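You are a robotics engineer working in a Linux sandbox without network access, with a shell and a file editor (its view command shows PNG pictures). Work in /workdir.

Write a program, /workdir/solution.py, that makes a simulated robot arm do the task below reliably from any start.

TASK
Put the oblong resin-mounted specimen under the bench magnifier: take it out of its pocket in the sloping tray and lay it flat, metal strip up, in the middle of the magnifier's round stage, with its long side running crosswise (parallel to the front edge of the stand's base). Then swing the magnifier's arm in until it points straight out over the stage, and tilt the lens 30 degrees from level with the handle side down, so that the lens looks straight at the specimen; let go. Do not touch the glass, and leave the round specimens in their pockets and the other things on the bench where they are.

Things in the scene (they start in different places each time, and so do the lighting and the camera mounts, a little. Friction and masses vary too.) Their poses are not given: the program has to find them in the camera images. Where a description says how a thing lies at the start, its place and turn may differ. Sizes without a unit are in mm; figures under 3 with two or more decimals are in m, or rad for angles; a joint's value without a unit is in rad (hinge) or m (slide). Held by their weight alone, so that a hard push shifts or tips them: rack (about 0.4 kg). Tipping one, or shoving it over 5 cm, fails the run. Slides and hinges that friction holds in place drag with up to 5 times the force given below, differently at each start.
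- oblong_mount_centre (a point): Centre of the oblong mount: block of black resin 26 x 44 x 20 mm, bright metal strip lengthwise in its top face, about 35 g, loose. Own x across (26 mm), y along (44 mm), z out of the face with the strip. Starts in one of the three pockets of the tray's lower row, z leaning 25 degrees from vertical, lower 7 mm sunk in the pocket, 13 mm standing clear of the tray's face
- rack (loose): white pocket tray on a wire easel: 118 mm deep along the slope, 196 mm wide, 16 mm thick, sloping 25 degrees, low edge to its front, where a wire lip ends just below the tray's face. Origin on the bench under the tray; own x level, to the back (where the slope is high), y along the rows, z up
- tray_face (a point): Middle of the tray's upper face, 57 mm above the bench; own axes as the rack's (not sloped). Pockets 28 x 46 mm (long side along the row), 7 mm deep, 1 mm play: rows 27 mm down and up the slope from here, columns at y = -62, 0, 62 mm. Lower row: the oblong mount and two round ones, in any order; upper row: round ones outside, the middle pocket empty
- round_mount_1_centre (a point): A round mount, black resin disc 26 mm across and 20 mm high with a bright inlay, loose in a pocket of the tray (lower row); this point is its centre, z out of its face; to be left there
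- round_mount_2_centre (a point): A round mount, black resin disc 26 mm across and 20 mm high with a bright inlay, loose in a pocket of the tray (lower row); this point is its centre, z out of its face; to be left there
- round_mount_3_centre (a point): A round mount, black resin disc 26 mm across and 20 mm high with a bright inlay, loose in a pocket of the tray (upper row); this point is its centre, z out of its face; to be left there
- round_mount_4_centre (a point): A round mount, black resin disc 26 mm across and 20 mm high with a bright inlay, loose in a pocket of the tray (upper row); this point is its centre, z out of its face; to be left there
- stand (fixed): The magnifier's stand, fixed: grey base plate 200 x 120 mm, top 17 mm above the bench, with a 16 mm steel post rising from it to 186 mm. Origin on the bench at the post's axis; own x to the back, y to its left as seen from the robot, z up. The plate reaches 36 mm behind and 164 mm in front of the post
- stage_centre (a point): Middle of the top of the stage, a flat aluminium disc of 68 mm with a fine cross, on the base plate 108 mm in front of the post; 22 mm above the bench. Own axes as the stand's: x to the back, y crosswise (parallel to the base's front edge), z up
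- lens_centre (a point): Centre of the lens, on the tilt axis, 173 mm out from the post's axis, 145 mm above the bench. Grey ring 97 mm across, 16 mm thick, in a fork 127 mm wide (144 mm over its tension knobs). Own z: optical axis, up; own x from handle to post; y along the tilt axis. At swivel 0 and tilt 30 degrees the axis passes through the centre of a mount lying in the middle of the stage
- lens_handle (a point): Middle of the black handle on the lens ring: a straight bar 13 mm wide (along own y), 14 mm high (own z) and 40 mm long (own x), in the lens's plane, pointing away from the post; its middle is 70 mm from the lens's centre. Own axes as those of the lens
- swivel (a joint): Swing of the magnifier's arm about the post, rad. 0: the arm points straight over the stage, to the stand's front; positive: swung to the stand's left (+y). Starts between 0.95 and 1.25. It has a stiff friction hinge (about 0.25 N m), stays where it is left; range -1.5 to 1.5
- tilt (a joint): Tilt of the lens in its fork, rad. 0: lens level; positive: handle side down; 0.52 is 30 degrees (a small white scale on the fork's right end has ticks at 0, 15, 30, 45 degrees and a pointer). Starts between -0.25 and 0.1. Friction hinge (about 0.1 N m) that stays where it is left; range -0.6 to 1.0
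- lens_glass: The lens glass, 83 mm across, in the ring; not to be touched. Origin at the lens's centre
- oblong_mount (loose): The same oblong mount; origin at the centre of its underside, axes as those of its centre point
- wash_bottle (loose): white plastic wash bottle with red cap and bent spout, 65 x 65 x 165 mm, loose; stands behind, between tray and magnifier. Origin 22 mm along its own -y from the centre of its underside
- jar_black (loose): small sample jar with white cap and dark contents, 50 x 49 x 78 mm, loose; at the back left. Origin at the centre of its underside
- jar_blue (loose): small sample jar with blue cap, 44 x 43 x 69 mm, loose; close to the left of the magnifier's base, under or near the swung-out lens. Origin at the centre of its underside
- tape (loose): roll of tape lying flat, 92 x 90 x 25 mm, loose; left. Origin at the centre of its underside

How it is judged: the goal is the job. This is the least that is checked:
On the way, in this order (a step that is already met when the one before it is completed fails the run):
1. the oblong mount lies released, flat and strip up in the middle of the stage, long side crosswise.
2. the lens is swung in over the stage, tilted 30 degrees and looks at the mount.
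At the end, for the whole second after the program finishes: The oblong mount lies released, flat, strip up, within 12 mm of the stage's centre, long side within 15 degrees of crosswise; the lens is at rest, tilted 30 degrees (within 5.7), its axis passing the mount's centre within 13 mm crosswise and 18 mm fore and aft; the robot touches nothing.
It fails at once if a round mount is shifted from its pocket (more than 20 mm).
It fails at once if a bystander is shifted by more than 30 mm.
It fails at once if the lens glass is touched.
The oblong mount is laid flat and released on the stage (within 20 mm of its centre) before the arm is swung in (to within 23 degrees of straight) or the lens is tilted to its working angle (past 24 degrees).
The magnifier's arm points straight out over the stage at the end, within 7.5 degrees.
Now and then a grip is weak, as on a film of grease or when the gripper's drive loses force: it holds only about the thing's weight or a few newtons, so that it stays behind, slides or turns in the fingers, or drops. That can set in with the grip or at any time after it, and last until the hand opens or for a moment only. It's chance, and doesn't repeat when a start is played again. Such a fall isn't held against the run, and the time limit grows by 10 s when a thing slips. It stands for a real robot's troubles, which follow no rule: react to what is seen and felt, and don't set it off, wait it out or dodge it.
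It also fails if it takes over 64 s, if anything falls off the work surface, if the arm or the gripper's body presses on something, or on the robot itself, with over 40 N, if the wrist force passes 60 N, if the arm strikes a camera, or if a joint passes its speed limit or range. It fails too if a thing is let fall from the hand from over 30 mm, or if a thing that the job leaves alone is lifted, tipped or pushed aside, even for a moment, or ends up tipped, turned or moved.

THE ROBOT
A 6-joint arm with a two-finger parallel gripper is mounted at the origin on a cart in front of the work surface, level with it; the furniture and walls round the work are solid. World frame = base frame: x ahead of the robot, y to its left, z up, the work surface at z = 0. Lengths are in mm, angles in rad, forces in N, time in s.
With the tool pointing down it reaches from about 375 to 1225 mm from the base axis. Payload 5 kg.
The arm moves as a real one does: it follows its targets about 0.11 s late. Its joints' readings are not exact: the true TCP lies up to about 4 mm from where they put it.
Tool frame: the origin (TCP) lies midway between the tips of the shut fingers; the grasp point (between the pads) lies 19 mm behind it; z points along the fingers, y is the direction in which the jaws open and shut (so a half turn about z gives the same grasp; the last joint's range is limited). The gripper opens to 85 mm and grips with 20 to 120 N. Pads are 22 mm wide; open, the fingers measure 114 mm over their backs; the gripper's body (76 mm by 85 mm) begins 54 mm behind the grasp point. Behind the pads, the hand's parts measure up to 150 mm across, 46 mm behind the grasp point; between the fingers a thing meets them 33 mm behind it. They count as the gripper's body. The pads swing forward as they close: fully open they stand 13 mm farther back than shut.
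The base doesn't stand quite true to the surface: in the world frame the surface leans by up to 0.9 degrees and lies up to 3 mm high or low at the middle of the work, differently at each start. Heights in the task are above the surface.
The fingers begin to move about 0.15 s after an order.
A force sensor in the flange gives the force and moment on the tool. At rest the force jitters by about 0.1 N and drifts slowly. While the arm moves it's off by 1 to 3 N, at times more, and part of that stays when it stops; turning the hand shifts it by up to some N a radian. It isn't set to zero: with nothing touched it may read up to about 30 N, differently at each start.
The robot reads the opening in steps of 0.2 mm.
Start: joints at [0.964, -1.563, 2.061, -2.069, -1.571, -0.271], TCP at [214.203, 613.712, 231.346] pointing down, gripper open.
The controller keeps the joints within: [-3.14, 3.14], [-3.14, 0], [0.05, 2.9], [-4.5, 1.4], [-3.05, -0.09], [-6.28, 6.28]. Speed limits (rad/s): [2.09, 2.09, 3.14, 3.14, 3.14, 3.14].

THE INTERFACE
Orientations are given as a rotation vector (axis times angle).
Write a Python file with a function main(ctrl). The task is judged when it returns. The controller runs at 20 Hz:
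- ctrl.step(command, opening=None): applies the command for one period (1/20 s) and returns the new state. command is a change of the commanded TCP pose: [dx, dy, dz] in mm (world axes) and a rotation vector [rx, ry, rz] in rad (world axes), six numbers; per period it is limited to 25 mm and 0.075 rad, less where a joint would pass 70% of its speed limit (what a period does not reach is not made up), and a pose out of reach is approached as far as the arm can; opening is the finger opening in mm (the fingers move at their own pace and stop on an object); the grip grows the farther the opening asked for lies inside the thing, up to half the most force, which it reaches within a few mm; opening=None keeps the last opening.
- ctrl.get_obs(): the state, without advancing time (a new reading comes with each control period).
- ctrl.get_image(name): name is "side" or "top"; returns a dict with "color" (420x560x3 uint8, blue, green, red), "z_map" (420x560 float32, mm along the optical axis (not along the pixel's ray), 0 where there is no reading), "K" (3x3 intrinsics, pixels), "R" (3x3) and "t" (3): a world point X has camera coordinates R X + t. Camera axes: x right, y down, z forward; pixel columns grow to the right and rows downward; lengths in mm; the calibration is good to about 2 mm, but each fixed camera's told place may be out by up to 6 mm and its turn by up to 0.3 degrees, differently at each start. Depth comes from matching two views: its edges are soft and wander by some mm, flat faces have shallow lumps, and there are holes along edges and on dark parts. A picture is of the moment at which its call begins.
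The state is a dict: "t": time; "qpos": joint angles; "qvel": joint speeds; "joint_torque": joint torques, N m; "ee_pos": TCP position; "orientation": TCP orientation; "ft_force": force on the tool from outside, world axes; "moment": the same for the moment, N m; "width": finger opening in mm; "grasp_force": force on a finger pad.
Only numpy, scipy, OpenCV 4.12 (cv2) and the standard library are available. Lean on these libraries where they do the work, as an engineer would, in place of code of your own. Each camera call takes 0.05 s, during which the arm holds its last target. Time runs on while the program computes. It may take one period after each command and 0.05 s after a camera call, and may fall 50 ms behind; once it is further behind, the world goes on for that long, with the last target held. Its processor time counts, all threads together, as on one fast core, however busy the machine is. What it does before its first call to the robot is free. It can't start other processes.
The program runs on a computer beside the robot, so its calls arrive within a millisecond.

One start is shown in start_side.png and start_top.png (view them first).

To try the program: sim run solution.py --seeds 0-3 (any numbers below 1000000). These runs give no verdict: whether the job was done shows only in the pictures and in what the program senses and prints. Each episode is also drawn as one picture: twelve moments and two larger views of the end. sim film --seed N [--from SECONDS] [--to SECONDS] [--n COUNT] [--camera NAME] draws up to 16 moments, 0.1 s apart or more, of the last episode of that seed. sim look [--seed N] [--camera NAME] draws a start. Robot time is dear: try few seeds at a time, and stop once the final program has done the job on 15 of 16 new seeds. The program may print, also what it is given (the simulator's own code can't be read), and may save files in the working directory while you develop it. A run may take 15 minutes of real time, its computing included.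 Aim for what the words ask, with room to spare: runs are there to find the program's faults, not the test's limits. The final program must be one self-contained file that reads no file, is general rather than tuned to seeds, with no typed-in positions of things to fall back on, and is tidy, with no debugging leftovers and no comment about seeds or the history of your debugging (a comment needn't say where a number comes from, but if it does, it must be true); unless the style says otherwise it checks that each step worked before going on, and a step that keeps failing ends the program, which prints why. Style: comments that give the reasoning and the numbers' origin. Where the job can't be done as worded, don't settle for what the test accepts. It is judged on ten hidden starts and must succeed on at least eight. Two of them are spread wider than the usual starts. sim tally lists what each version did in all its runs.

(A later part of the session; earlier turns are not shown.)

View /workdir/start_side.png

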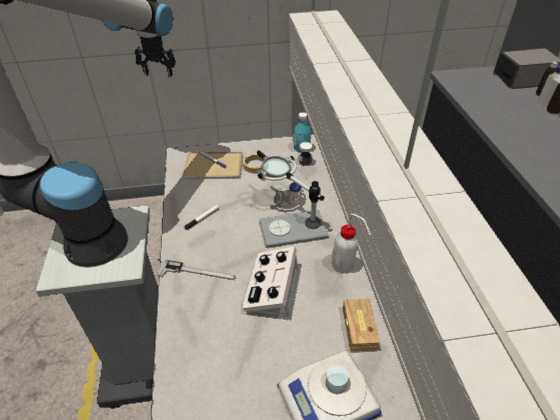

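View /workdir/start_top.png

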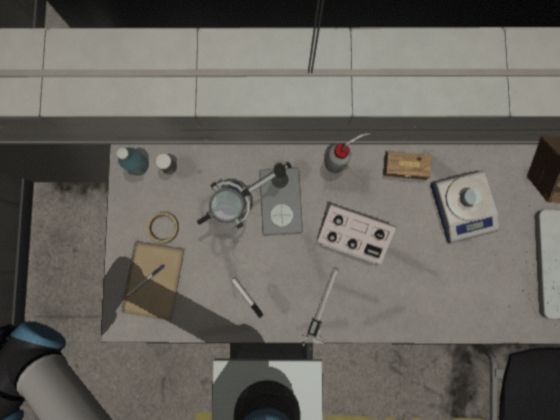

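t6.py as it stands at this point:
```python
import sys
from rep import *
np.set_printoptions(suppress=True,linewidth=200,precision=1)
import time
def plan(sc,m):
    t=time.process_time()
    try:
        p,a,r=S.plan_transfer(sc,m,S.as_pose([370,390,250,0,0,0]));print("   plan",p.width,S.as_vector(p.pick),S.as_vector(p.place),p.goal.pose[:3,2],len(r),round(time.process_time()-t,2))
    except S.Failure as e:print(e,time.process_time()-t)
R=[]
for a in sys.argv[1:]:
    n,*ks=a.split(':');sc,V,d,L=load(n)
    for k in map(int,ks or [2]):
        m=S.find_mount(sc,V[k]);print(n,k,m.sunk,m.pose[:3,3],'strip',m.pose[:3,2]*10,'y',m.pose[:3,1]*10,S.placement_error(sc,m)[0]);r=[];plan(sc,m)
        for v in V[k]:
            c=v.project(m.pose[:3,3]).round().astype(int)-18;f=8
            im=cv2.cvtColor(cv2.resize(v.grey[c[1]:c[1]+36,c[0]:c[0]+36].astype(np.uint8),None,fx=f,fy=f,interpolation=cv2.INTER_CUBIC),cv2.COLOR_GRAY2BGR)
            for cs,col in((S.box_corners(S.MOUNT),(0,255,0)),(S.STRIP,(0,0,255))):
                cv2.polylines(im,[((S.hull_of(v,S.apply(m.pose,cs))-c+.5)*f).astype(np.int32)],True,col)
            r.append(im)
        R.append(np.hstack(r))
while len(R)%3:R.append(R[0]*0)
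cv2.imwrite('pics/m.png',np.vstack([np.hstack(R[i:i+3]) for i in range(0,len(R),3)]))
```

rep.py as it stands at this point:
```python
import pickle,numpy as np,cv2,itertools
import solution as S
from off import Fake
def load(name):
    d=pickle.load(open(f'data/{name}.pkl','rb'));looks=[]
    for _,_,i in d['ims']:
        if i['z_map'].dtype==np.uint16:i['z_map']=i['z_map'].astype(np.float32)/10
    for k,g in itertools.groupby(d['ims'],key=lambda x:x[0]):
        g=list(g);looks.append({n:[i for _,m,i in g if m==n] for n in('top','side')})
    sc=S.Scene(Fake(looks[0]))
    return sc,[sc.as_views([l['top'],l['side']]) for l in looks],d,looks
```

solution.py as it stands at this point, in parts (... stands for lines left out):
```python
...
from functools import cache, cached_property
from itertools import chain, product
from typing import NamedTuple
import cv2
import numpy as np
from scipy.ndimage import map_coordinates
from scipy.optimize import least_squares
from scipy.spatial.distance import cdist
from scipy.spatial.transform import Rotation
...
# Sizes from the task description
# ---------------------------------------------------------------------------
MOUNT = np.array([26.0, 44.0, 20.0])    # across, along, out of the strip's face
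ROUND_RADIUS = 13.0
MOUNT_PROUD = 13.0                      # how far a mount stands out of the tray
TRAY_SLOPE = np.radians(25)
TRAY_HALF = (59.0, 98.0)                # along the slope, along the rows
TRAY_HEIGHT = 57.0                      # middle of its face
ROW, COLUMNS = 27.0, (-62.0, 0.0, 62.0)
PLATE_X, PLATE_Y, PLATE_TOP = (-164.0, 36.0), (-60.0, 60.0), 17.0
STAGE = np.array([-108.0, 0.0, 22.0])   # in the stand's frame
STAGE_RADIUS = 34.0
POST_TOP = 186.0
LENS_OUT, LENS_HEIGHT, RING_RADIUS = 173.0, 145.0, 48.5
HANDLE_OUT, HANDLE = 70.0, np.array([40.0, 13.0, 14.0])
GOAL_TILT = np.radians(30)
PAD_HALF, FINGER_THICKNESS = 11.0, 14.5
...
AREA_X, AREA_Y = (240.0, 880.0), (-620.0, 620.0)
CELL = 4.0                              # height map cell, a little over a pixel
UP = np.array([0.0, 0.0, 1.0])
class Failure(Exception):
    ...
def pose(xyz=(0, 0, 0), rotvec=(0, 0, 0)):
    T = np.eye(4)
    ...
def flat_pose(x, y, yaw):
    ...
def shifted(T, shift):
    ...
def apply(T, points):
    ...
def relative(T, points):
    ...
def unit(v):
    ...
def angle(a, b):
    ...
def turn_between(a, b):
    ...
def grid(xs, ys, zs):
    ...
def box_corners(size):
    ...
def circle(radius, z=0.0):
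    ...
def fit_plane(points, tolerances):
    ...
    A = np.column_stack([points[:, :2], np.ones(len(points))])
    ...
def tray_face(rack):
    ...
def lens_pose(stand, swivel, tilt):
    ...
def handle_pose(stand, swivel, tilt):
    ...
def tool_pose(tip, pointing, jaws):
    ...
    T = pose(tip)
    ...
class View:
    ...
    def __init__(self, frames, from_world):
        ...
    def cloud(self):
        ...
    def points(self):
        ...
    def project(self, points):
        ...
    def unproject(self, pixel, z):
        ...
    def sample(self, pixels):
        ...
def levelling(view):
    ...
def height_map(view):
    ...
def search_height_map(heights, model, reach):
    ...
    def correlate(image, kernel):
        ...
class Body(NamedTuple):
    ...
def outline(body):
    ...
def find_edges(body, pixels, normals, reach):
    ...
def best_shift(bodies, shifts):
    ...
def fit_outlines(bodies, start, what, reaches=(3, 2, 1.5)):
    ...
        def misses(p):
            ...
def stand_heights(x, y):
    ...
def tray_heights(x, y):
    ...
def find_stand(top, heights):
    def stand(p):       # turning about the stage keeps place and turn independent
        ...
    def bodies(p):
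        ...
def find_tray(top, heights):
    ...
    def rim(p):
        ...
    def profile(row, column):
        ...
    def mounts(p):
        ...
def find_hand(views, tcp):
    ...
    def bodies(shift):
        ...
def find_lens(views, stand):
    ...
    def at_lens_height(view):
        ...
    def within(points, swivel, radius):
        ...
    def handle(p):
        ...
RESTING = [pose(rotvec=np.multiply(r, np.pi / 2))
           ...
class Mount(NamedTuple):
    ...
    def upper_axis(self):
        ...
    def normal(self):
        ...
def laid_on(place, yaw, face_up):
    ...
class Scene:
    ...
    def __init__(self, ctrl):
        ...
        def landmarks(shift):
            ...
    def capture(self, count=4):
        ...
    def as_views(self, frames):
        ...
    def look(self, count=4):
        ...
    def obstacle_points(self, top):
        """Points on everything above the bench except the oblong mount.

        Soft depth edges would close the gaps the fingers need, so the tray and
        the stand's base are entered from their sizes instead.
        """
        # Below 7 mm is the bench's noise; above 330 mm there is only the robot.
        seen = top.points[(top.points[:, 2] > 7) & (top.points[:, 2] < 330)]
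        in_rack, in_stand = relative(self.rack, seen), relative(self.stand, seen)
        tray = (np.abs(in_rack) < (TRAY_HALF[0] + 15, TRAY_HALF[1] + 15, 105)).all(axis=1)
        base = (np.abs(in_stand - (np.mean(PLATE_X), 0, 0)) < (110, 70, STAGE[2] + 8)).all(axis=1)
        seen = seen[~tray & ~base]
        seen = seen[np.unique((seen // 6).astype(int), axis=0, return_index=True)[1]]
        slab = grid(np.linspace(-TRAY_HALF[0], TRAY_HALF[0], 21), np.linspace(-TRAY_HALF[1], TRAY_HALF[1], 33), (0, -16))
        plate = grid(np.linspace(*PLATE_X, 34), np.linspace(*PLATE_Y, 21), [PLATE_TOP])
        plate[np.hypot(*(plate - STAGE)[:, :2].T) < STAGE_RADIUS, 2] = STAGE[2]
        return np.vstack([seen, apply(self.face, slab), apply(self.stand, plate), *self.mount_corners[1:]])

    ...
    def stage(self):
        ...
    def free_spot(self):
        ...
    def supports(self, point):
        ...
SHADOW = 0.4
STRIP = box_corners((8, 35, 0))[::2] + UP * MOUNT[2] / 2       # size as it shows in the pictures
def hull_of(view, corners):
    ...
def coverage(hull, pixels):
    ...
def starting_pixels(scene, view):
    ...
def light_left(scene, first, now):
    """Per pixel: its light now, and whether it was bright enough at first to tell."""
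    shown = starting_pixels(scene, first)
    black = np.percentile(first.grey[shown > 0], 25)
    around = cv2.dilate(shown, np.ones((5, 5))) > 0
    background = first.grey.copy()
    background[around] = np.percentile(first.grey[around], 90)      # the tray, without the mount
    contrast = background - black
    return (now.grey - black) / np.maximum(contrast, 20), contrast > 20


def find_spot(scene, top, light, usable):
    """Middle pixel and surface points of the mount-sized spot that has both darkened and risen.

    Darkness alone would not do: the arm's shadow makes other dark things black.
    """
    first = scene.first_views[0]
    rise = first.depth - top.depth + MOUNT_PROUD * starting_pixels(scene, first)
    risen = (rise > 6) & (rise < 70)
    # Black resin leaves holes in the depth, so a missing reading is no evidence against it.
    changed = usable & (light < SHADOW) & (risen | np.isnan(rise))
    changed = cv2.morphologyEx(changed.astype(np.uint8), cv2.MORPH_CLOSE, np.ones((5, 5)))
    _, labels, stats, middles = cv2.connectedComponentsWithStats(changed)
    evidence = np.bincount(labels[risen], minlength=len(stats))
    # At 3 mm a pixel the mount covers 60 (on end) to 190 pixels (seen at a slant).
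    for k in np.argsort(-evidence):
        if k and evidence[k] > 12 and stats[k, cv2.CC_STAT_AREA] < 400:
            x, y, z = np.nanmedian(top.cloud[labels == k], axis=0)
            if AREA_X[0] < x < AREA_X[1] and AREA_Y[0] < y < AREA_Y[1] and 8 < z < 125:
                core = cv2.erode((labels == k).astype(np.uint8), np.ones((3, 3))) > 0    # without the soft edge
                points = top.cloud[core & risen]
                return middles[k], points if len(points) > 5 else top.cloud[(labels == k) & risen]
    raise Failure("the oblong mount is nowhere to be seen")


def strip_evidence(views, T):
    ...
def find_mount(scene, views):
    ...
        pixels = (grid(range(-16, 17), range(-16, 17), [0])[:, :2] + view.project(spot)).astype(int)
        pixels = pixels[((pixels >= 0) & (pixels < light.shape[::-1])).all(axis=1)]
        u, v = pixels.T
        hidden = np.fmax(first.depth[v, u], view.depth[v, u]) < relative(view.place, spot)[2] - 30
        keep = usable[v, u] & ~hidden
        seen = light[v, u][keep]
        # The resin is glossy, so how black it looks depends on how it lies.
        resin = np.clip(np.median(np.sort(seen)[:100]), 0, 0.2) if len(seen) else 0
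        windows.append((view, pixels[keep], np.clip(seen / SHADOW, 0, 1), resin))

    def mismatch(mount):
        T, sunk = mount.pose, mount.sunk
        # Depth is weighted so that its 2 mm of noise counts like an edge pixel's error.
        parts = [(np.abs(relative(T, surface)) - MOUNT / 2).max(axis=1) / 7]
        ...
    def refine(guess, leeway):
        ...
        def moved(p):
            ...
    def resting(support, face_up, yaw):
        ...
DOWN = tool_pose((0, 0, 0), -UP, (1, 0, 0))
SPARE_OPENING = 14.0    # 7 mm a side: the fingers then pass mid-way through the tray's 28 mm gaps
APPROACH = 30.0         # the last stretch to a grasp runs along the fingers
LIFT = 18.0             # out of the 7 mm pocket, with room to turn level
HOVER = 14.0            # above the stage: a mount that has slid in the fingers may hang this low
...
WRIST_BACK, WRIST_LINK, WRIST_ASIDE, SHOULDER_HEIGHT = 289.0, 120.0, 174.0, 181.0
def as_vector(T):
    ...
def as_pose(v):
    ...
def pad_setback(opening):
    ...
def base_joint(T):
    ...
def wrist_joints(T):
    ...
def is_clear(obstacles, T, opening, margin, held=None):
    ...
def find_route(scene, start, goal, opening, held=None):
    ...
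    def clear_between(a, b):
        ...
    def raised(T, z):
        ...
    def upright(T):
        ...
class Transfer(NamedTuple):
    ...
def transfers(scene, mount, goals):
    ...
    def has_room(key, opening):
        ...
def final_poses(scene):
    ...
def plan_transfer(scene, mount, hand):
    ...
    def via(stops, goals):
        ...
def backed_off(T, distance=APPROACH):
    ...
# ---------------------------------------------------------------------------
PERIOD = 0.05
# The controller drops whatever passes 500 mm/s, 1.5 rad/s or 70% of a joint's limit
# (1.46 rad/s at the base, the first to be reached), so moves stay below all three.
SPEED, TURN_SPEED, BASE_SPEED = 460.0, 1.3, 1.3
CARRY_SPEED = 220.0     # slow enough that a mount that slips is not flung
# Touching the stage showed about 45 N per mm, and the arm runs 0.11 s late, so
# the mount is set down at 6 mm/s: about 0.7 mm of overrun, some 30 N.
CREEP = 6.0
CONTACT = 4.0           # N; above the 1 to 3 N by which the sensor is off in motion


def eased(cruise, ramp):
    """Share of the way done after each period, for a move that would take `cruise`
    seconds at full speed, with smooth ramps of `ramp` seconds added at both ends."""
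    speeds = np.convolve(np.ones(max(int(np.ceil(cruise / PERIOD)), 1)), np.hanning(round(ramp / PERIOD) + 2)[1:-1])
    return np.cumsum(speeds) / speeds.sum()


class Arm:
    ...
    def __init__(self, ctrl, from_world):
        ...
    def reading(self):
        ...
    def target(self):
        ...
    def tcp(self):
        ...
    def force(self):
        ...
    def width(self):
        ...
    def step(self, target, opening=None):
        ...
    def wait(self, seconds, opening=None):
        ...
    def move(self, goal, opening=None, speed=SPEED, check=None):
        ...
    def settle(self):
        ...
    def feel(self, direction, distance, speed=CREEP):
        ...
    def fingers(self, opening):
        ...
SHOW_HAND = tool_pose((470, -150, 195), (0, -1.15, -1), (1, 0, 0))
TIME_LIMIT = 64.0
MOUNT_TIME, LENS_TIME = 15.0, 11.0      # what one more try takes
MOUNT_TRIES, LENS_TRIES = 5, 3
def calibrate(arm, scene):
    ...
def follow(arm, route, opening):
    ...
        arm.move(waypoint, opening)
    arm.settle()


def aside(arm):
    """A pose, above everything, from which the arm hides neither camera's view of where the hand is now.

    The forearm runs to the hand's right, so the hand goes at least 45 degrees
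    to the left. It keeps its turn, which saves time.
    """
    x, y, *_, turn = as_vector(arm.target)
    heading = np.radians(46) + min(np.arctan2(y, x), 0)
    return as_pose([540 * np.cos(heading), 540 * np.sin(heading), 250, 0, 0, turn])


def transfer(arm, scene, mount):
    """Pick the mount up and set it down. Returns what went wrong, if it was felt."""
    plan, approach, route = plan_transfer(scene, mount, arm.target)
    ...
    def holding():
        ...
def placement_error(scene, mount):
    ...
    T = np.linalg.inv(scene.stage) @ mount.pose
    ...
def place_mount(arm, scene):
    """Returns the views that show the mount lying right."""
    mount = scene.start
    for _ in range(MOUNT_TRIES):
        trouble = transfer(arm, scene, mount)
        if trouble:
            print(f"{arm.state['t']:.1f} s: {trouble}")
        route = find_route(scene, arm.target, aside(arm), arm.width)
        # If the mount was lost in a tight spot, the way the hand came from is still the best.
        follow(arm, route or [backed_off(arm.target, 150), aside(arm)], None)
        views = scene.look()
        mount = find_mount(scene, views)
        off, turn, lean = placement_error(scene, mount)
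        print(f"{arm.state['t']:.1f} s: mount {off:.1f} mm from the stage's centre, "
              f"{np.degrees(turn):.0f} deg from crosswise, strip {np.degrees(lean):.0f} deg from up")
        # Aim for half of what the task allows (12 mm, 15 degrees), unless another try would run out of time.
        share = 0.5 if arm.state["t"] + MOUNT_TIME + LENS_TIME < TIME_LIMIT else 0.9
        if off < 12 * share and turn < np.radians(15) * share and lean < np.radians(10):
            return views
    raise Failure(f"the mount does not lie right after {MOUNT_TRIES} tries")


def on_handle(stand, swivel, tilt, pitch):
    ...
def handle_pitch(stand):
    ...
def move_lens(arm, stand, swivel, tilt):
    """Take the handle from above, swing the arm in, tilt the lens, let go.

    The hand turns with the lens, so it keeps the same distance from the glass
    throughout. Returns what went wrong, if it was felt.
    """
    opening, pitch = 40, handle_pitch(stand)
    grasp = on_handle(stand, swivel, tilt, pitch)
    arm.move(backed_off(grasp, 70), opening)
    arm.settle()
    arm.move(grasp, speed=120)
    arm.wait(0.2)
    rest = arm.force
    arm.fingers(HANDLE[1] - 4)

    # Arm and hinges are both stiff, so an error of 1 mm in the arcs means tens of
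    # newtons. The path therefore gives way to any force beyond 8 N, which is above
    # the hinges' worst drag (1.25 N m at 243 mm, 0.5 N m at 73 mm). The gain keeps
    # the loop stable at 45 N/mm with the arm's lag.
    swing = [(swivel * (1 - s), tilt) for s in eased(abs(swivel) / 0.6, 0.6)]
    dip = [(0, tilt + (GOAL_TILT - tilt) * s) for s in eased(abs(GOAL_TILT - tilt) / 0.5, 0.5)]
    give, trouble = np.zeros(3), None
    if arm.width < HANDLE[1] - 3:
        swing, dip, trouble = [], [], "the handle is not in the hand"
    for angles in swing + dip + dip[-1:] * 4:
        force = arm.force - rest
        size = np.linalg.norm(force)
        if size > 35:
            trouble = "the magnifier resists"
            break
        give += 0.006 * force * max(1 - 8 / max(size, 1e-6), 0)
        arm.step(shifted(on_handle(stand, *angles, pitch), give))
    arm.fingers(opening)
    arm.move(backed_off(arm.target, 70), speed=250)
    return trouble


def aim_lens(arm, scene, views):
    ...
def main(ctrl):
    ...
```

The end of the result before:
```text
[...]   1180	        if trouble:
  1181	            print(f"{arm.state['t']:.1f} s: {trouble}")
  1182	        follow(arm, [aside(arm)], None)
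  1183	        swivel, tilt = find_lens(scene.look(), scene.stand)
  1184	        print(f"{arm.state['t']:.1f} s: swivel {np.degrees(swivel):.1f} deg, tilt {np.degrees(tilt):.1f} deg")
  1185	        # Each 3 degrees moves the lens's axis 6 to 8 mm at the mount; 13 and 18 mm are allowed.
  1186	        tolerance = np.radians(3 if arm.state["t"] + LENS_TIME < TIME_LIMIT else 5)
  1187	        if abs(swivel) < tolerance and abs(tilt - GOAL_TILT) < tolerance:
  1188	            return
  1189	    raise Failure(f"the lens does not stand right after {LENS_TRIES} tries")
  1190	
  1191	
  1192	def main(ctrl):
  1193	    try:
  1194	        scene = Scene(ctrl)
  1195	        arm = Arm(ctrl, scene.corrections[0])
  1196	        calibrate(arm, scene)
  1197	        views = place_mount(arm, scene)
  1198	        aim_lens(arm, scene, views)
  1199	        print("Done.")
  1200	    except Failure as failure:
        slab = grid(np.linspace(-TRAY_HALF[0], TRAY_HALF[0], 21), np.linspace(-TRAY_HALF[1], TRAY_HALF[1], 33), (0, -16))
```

```bash
cd /workdir; python3 - <<'E'
s=open('solution.py').read()
def rep(a,b):
    global s
    assert s.count(a)==1,(a,s.count(a))
    s=s.replace(a,b)
rep('''    The forearm runs to the hand's right, so the hand goes at least 45 degrees
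    to the left. It keeps its turn, which saves time.
    """
    x, y, *_, turn = as_vector(arm.target)
    heading = np.radians(46) + min(np.arctan2(y, x), 0)
''','''    The forearm runs to the hand's right, so the hand goes 46 degrees to the left
    about the base; up to 15 more if it starts on the right, to clear the
    swung-out lens as well. It keeps its turn, which saves time.
    """
    x, y, *_, turn = as_vector(arm.target)
    heading = np.arctan2(y, x)
    heading += np.radians(46) + np.clip(-heading, 0, np.radians(15))
''')
rep('''    changed = usable & (light < SHADOW) & (risen | np.isnan(rise))''','''    # Gloss can brighten it to more than a shadow, hence the wider limit.
    changed = usable & (light < 1.5 * SHADOW) & (risen | np.isnan(rise))''')
rep("[:100]), 0, 0.2)","[:100]), 0, 0.28)")
rep("np.percentile(first.grey[shown > 0], 25)","np.percentile(first.grey[shown > 0], 15)")
rep('''        slab = grid(np.linspace(-TRAY_HALF[0], TRAY_HALF[0], 21), np.linspace(-TRAY_HALF[1], TRAY_HALF[1], 33), (0, -16))
''','''        slab = grid(np.linspace(-1, 1, 21), np.linspace(-1, 1, 33), (0, -1)) * (*TRAY_HALF, TRAY_THICKNESS)
''')
rep("TRAY_HEIGHT = 57.0 ","TRAY_THICKNESS = 16.0\nTRAY_HEIGHT = 57.0 ")
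rep('''    """Share of the way done after each period, for a move that would take `cruise`
    seconds at full speed, with smooth ramps of `ramp` seconds added at both ends."""''','''    """Share of the way done after each period, for a move that would take `cruise`
    seconds at full speed and that speeds up and slows down over `ramp` seconds."""''')
rep("# If the mount was lost in a tight spot, the way the hand came from is still the best.","# Where the hand stopped too close to something for any route to pass, it backs straight out.")
rep("the hinges' worst drag (1.25 N m at 243 mm, 0.5 N m at 73 mm)","the hinges' worst drag (1.25 N m at 248 mm, 0.5 N m at 75 mm)")
rep("the mount is set down at 6 mm/s: about 0.7 mm of overrun, some 30 N.","surfaces are met at 6 mm/s: about 0.7 mm of overrun, some 30 N.")
open('solution.py','w').write(s)
E
sed -n '684,912p' solution.py; python3 t6.py htray20 hside21 hedge22 hlip28:2:3 hrim25:2:3 r{0..14} | grep -v plan | cut -c1-120
python3 - <<'E'
from rep import *
import glob
for f in sorted(glob.glob('data/s*.pkl')):
    sc=S.Scene(Fake(pickle.load(open(f,'rb'))));t=sc.first_views[0]
    b=np.percentile(t.grey[S.starting_pixels(sc,t)>0],15);g=t.sample(t.project(S.apply(sc.stage,S.grid(range(-13,14,3),range(-22,23,3),[10]))))
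    print(round(b),np.percentile(g,10).round(),end=' | ')
E
```

```text

# ---------------------------------------------------------------------------
# Planning: reach, clearance, grasps and routes
# ---------------------------------------------------------------------------
DOWN = tool_pose((0, 0, 0), -UP, (1, 0, 0))
SPARE_OPENING = 14.0    # 7 mm a side: the fingers then pass mid-way through the tray's 28 mm gaps
APPROACH = 30.0         # the last stretch to a grasp runs along the fingers
LIFT = 18.0             # out of the 7 mm pocket, with room to turn level
HOVER = 14.0            # above the stage: a mount that has slid in the fingers may hang this low
# The arm's lengths are the UR10e's, which match its joint readings; the hand's
# share of WRIST_BACK (TCP to the last wrist housing) comes from the start pose.
WRIST_BACK, WRIST_LINK, WRIST_ASIDE, SHOULDER_HEIGHT = 289.0, 120.0, 174.0, 181.0


def as_vector(T):
    """Position, lean of the fingers from straight down (rotation vector), and turn about the vertical."""
    axis = np.cross(-UP, T[:3, 2])
    lean = axis * angle(-UP, T[:3, 2]) / max(np.linalg.norm(axis), 1e-9)
    jaws = pose(rotvec=-lean)[:3, :3] @ T[:3, 1]
    return np.array([*T[:3, 3], *lean[:2], np.arctan2(jaws[1], jaws[0])])


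def as_pose(v):
    """The inverse of as_vector. Moves are straight lines in these six numbers, so the
    turn never wraps round, which keeps the last joint within its range."""
    return pose(v[:3], (*v[3:5], 0)) @ pose(rotvec=(0, 0, v[5])) @ DOWN


def pad_setback(opening):
    """The pads swing on an arc: 13 mm back when fully open, hardly at all when nearly shut."""
    return 13 * (max(opening - 10, 0) / 75) ** 2


def base_joint(T):
    """The first joint's angle with the TCP at T."""
    last = T[:3, 3] - WRIST_BACK * T[:3, 2]
    return np.arctan2(last[1], last[0]) - np.arcsin(min(WRIST_ASIDE / np.hypot(*last[:2]), 1))


def wrist_joints(T):
    """Centres of the three wrist housings, or None if the arm would fold up too far."""
    last = T[:3, 3] - WRIST_BACK * T[:3, 2]
    if np.hypot(*last[:2]) < WRIST_ASIDE + 30:      # too near the base's axis, where the arm is singular
        return None
    heading = base_joint(T)
    across = np.array([-np.sin(heading), np.cos(heading), 0])
    middle = last + WRIST_LINK * unit(np.cross(across, T[:3, 2]))
    first = middle - WRIST_ASIDE * across
    # The elbow's limit of 2.9 rad leaves 148 mm from the shoulder to the first housing;
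    # 175 keeps 0.05 rad in hand. Lower down, that housing must also clear the base.
    out = np.hypot(*first[:2])
    if np.hypot(out, first[2] - SHOULDER_HEIGHT) < 175 or (first[2] < 260 and out < 190):
        return None
    return np.array([first, middle, last])


def is_clear(obstacles, T, opening, margin, held=None):
    """Whether the arm can hold the TCP at T without touching anything.

    `held` is the pose of the mount's centre in the tool frame.
    """
    wrists = wrist_joints(T)
    if wrists is None:
        return False
    p = relative(T, obstacles[np.abs(obstacles[:, 1] - T[1, 3] + 170 * T[1, 2]) < 260])
    p = p[(np.abs(p[:, 0]) < 60) & (np.abs(p[:, 1]) < 85)]
    # Half sizes across and along the jaws, and extent along the fingers:
    # fingers, their links, the gripper's body, the wrist.
    for x, y, front, back in ((PAD_HALF, opening / 2 + FINGER_THICKNESS, -pad_setback(opening), -45),
                              (20, 75, -42, -115), (38, 43, -73, -175), (50, 50, -170, -345)):
        middle, half = UP * (front + back) / 2, np.array([x, y, (front - back) / 2])
        lowest = apply(T, middle)[2] - np.abs(T[2, :3]) @ half
        if lowest < margin or (np.abs(p - middle) < half + margin).all(axis=1).any():
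            return False
    if held is not None and (np.abs(relative(held, p)) < MOUNT / 2 + margin).all(axis=1).any():
        return False
    reach, lowest = 65 + margin, wrists[:, 2].min()     # 65: a wrist housing's radius, generously
    return lowest > reach and not (cdist(obstacles[obstacles[:, 2] > lowest - reach], wrists) < reach).any()


def find_route(scene, start, goal, opening, held=None):
    """Waypoints from start to goal, or None. The lowest clear route is taken, so
    that a mount that slips has the least way to fall."""
    def clear_between(a, b):
        a, b = as_vector(a), as_vector(b)
        # A radian of turn moves the hand's outer parts about 150 mm.
        count = int((np.linalg.norm((b - a)[:3]) + 150 * np.linalg.norm((b - a)[3:])) / 20) + 2
        return all(is_clear(scene.obstacles, as_pose(v), opening, 6, held) for v in np.linspace(a, b, count)[1:])

    def raised(T, z):
        return shifted(T, UP * max(z - T[2, 3], 0))

    def upright(T):
        return as_pose(as_vector(T) * (1, 1, 1, 0, 0, 1))

    routes = []
    x, y, _ = relative(scene.rack, start[:3, 3])
    if held is not None and abs(x) < TRAY_HALF[0] and abs(y) < TRAY_HALF[1]:
        # Leave the tray by its low edge, levelling the mount on the way, and go round its corner.
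        front, low = -TRAY_HALF[0] - 36, goal[2, 3] + 8
        level = np.append(as_vector(goal)[3:5], as_vector(start)[5])
        ahead = as_pose(np.append(apply(scene.rack, (front, y, low)), level))
        side = np.sign(relative(scene.rack, goal[:3, 3])[1])
        corner = as_pose(np.append(apply(scene.rack, (front, side * (TRAY_HALF[1] + 20), low)), level))
        routes += [[ahead, goal], [ahead, corner, goal]]
    routes.append([goal])
    for z in (80, 120, 180, 250):
        routes += [[raised(goal, z), goal], [raised(start, z), goal], [raised(start, z), raised(goal, z), goal]]
    # Near the base a leaning hand folds the arm too far, so it may have to travel upright.
    for z in (120, 250):
        over_start, over_goal = upright(raised(start, z)), upright(raised(goal, z))
        routes += [[over_goal, goal], [over_start, goal], [over_start, over_goal, goal]]
    # Among tall things it may have to come and go along its own axis.
    far_start, far_goal = backed_off(start, 150), backed_off(goal, 150)
    routes += [[raised(far_goal, 250), far_goal, goal], [far_start, raised(far_start, 250), goal]]
    for route in routes:
        route = [b for a, b in zip([start] + route, route) if not np.allclose(a, b)]
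        if all(clear_between(a, b) for a, b in zip([start] + route, route)):
            return route
    return None


class Transfer(NamedTuple):
    """One pick and place."""
    goal: Mount
    width: float
    pick: np.ndarray
    place: np.ndarray


def transfers(scene, mount, goals):
    """Ways to take the mount to one of the goals with room for the hand at both ends, simplest first.

    The simplest is square on, across the 26 mm width. If the arm can't fold so far,
    or the mount is to be turned over, the fingers come in at a slant; at 45 degrees,
    as far as the gripper's body allows, one grasp turns the mount by 90.
    """
    options = []
    for axis, sign, pitch in product(range(3), (1, -1), np.radians([0, 15, -15, 30, -30, 45, -45])):
        jaws = sign * mount.pose[:3, axis]
        pointing = pose(rotvec=jaws * pitch)[:3, :3] @ -mount.normal
        if axis == mount.upper_axis or angle(pointing, -UP) > np.radians(55):
            continue
        hand = tool_pose(mount.pose[:3, 3], pointing, jaws)
        grasp, turn = np.linalg.inv(mount.pose) @ hand, as_vector(hand)[5]
        for goal in goals:
            there = goal.pose @ grasp
            slant = angle(there[:3, 2], -UP)
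            if slant > np.radians(46) or goal.upper_axis == axis:
                continue
            # The tips go up to 4 mm past the mount's centre, while their corners stay 3 mm off the
            # surface at both ends (1 mm off the tray, which is felt for). Shallower grips come next.
            depth = min(4, *((MOUNT[m.upper_axis] / 2 - m.sunk - (1 if m.sunk else 3) - PAD_HALF * np.sin(a))
                             / np.cos(a) for m, a in ((mount, abs(pitch)), (goal, slant))))
            cost = (abs(pitch) + slant + 2 * angle(goal.normal, UP) + 0.5 * (axis != 0)
                    + 0.2 * (abs(turn) + abs(as_vector(there)[5] - turn)))
            options += [(cost + less / 4, goal, MOUNT[axis], hand, there, depth - less)
                        for less in (0, 3, 6) if depth - less > -4.5]

    @cache
    def has_room(key, opening):
        T = np.frombuffer(key).reshape(4, 4)
        return is_clear(scene.obstacles, T, opening, 2) and is_clear(scene.obstacles, backed_off(T), opening, 6)

    for _, goal, width, hand, there, depth in sorted(options, key=lambda option: option[0]):
        advance = pose(UP * (depth + pad_setback(width)))
        pick, place, opening = hand @ advance, there @ advance, width + SPARE_OPENING
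        if all(has_room(T.round(6).tobytes(), opening) for T in (pick, place)):
            yield Transfer(goal, width, pick, place)


def final_poses(scene):
    """The goal, either way round. The mount may also be set down on an edge, 30 degrees
    short of flat, from where it drops into place (it would tip back only beyond 52)."""
    poses = [laid_on(scene.stage, yaw, RESTING[0]) for yaw in (0, np.pi)]
    for flat, outward in product(poses[:2], np.array([(1, 0, 0), (-1, 0, 0), (0, 1, 0), (0, -1, 0)])):
        edge = (outward - UP) * MOUNT / 2
        poses.append(Mount(flat.pose @ pose(edge, np.cross(UP, outward) * np.radians(30)) @ pose(-edge)))
    return poses


def plan_transfer(scene, mount, hand):
    """A transfer, the hand's route to it and the mount's route.

    Best is straight to the goal, then to a halt from which the goal can be
    reached, then a turn that brings the strip higher, then a halt for such a turn.
    """
    final = final_poses(scene)
    halts = [laid_on(*way) for way in product((scene.stage, scene.free_spot),
                                              np.radians(np.arange(0, 360, 30)), RESTING)]
    higher = [halt for halt in halts if halt.pose[2, 2] > mount.pose[2, 2] + 0.5]

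    def via(stops, goals):
        """Transfers to those stops from which one of the goals can be reached, wherever the strip may be."""
        leads_on = {}
        for plan in transfers(scene, mount, stops):
            key = id(plan.goal)
            if key not in leads_on:
                cases = [plan.goal] if mount.strip_known else [plan.goal, Mount(plan.goal.pose @ RESTING[1])]
                leads_on[key] = all(any(transfers(scene, case, goals)) for case in cases)
            if leads_on[key]:
                yield plan

    if mount.strip_known:
        plans = chain(transfers(scene, mount, final), via(halts, final),
                      transfers(scene, mount, higher), via(halts, higher))
    else:
        # A wrong guess would cost two more turns: first set it down facing the side camera.
        camera = scene.first_views[1].place[:3, 3]
        showing = [halt for halt in halts
                   if halt.upper_axis == mount.upper_axis and abs(unit(relative(halt.pose, camera))[2]) > 0.5]
        plans = chain(via(showing, final), transfers(scene, mount, showing))
    for plan in plans:
        route = find_route(scene, shifted(plan.pick, mount.normal * LIFT), shifted(plan.place, UP * HOVER),
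                           plan.width, np.linalg.inv(plan.pick) @ mount.pose)
        approach = route and find_route(scene, hand, backed_off(plan.pick), plan.width + SPARE_OPENING)
        if approach:
            return plan, approach, route
    raise Failure("the oblong mount lies where the hand cannot take it")


def backed_off(T, distance=APPROACH):
    return shifted(T, -distance * T[:3, 2])


# ---------------------------------------------------------------------------
# The arm
# ---------------------------------------------------------------------------
PERIOD = 0.05
htray20 2 0.0 [ 377.7 -323.5    9.8] strip [  0.1  -0.  -10. ] y [-2.4 -9.7  0. ] 431.4290287345641
hside21 2 0.0 [408.7  -7.3  12.9] strip [ -1. -10.   0.] y [-10.    1.    0.1] 127.70666772921433
hedge22 2 0.0 [494.2 -44.2  18.8] strip [ 0.7 -5.1  8.5] y [-0.9  8.5  5.2] 79.4388034652205
hlip28 2 0.0 [ 409.3 -400.6   12.9] strip [8.8 4.7 0. ] y [-4.7  8.8 -0. ] 549.1349130951271
hlip28 3 0.0 [565.5 123.9  34.9] strip [-5.8 -8.1 -0.1] y [-8.1  5.8 -0.1] 4.513449315945066
hrim25 2 0.0 [ 478.1 -233.1   13. ] strip [ 9.9 -1.3  0.1] y [-1.3 -9.9  0.1] 277.4753977874853
hrim25 3 0.0 [ 420.  -418.    12.6] strip [ 0. 10.  0.] y [-10.    0.   -0.1] 469.3708824701589
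r0 2 0.0 [560.1  60.6  31.8] strip [ 0.1  0.1 10. ] y [ 0.9 10.  -0.1] 1.6265010929970236
r1 2 0.0 [507.2  32.5  31.2] strip [ 0.2 -0.1 10. ] y [ 0.4 10.   0.1] 1.6937960222684647
r2 2 0.0 [528.   -1.2  31.8] strip [-0.   0.1 10. ] y [ 1.4  9.9 -0.1] 2.2226187319529216
r3 2 0.0 [525.   -6.8  31.8] strip [-0.1  0.1 10. ] y [-1.4  9.9 -0.1] 1.253952863667372
r4 2 0.0 [561.6  45.7  31.6] strip [ 0.1  0.1 10. ] y [ 0.8 10.  -0.1] 2.592467761381667
r5 2 0.0 [588.9 123.   31.3] strip [ 0.1 -0.1 10. ] y [-0.1 10.   0.1] 5.4088281436615295
r6 2 0.0 [488.8  13.7  32. ] strip [ 0.1  0.  10. ] y [-0.4 10.  -0. ] 1.0539156147434867
r7 2 0.0 [525.3  54.4  31.9] strip [ 0.1  0.1 10. ] y [-0.4 10.  -0.1] 0.49334023891084394
r8 2 0.0 [590.7 -76.   32.1] strip [-0.  0. 10.] y [-1. 10. -0.] 0.6426053862536696
r9 2 0.0 [621.7 -19.9  31.9] strip [ 0.   0.1 10. ] y [-1.  10.  -0.1] 1.8361659075929866
r10 2 0.0 [ 516.1 -113.    31.6] strip [ 0.1 -0.  10. ] y [ 0.3 10.   0. ] 1.4575432645780098
r11 2 0.0 [588.9  44.4  32. ] strip [ 0.   0.1 10. ] y [ 0.5 10.  -0.1] 2.2876531815974026
r12 2 0.0 [587.4  80.2  31.8] strip [ 0.1  0.  10. ] y [ 0.5 10.  -0. ] 2.009932329755324
r13 2 0.0 [596.   10.1  31.8] strip [ 0.   0.1 10. ] y [ 0.5 10.  -0.1] 0.6405122674253121
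r14 2 0.0 [502.8 -75.6  31.3] strip [ 0. -0. 10.] y [-2.1  9.8  0. ] 0.32331031771619395
20 183.0 | 18 148.0 | 24 183.0 | 21 99.0 | 19 178.0 | 40 187.0 | 25 168.0 | 46 166.0 | 25 128.0 | 26 171.0 | 19 160.0 | 19 162.0 | 38 139.0 | 19 145.0 | 25 169.0 | 20 171.0 |
```

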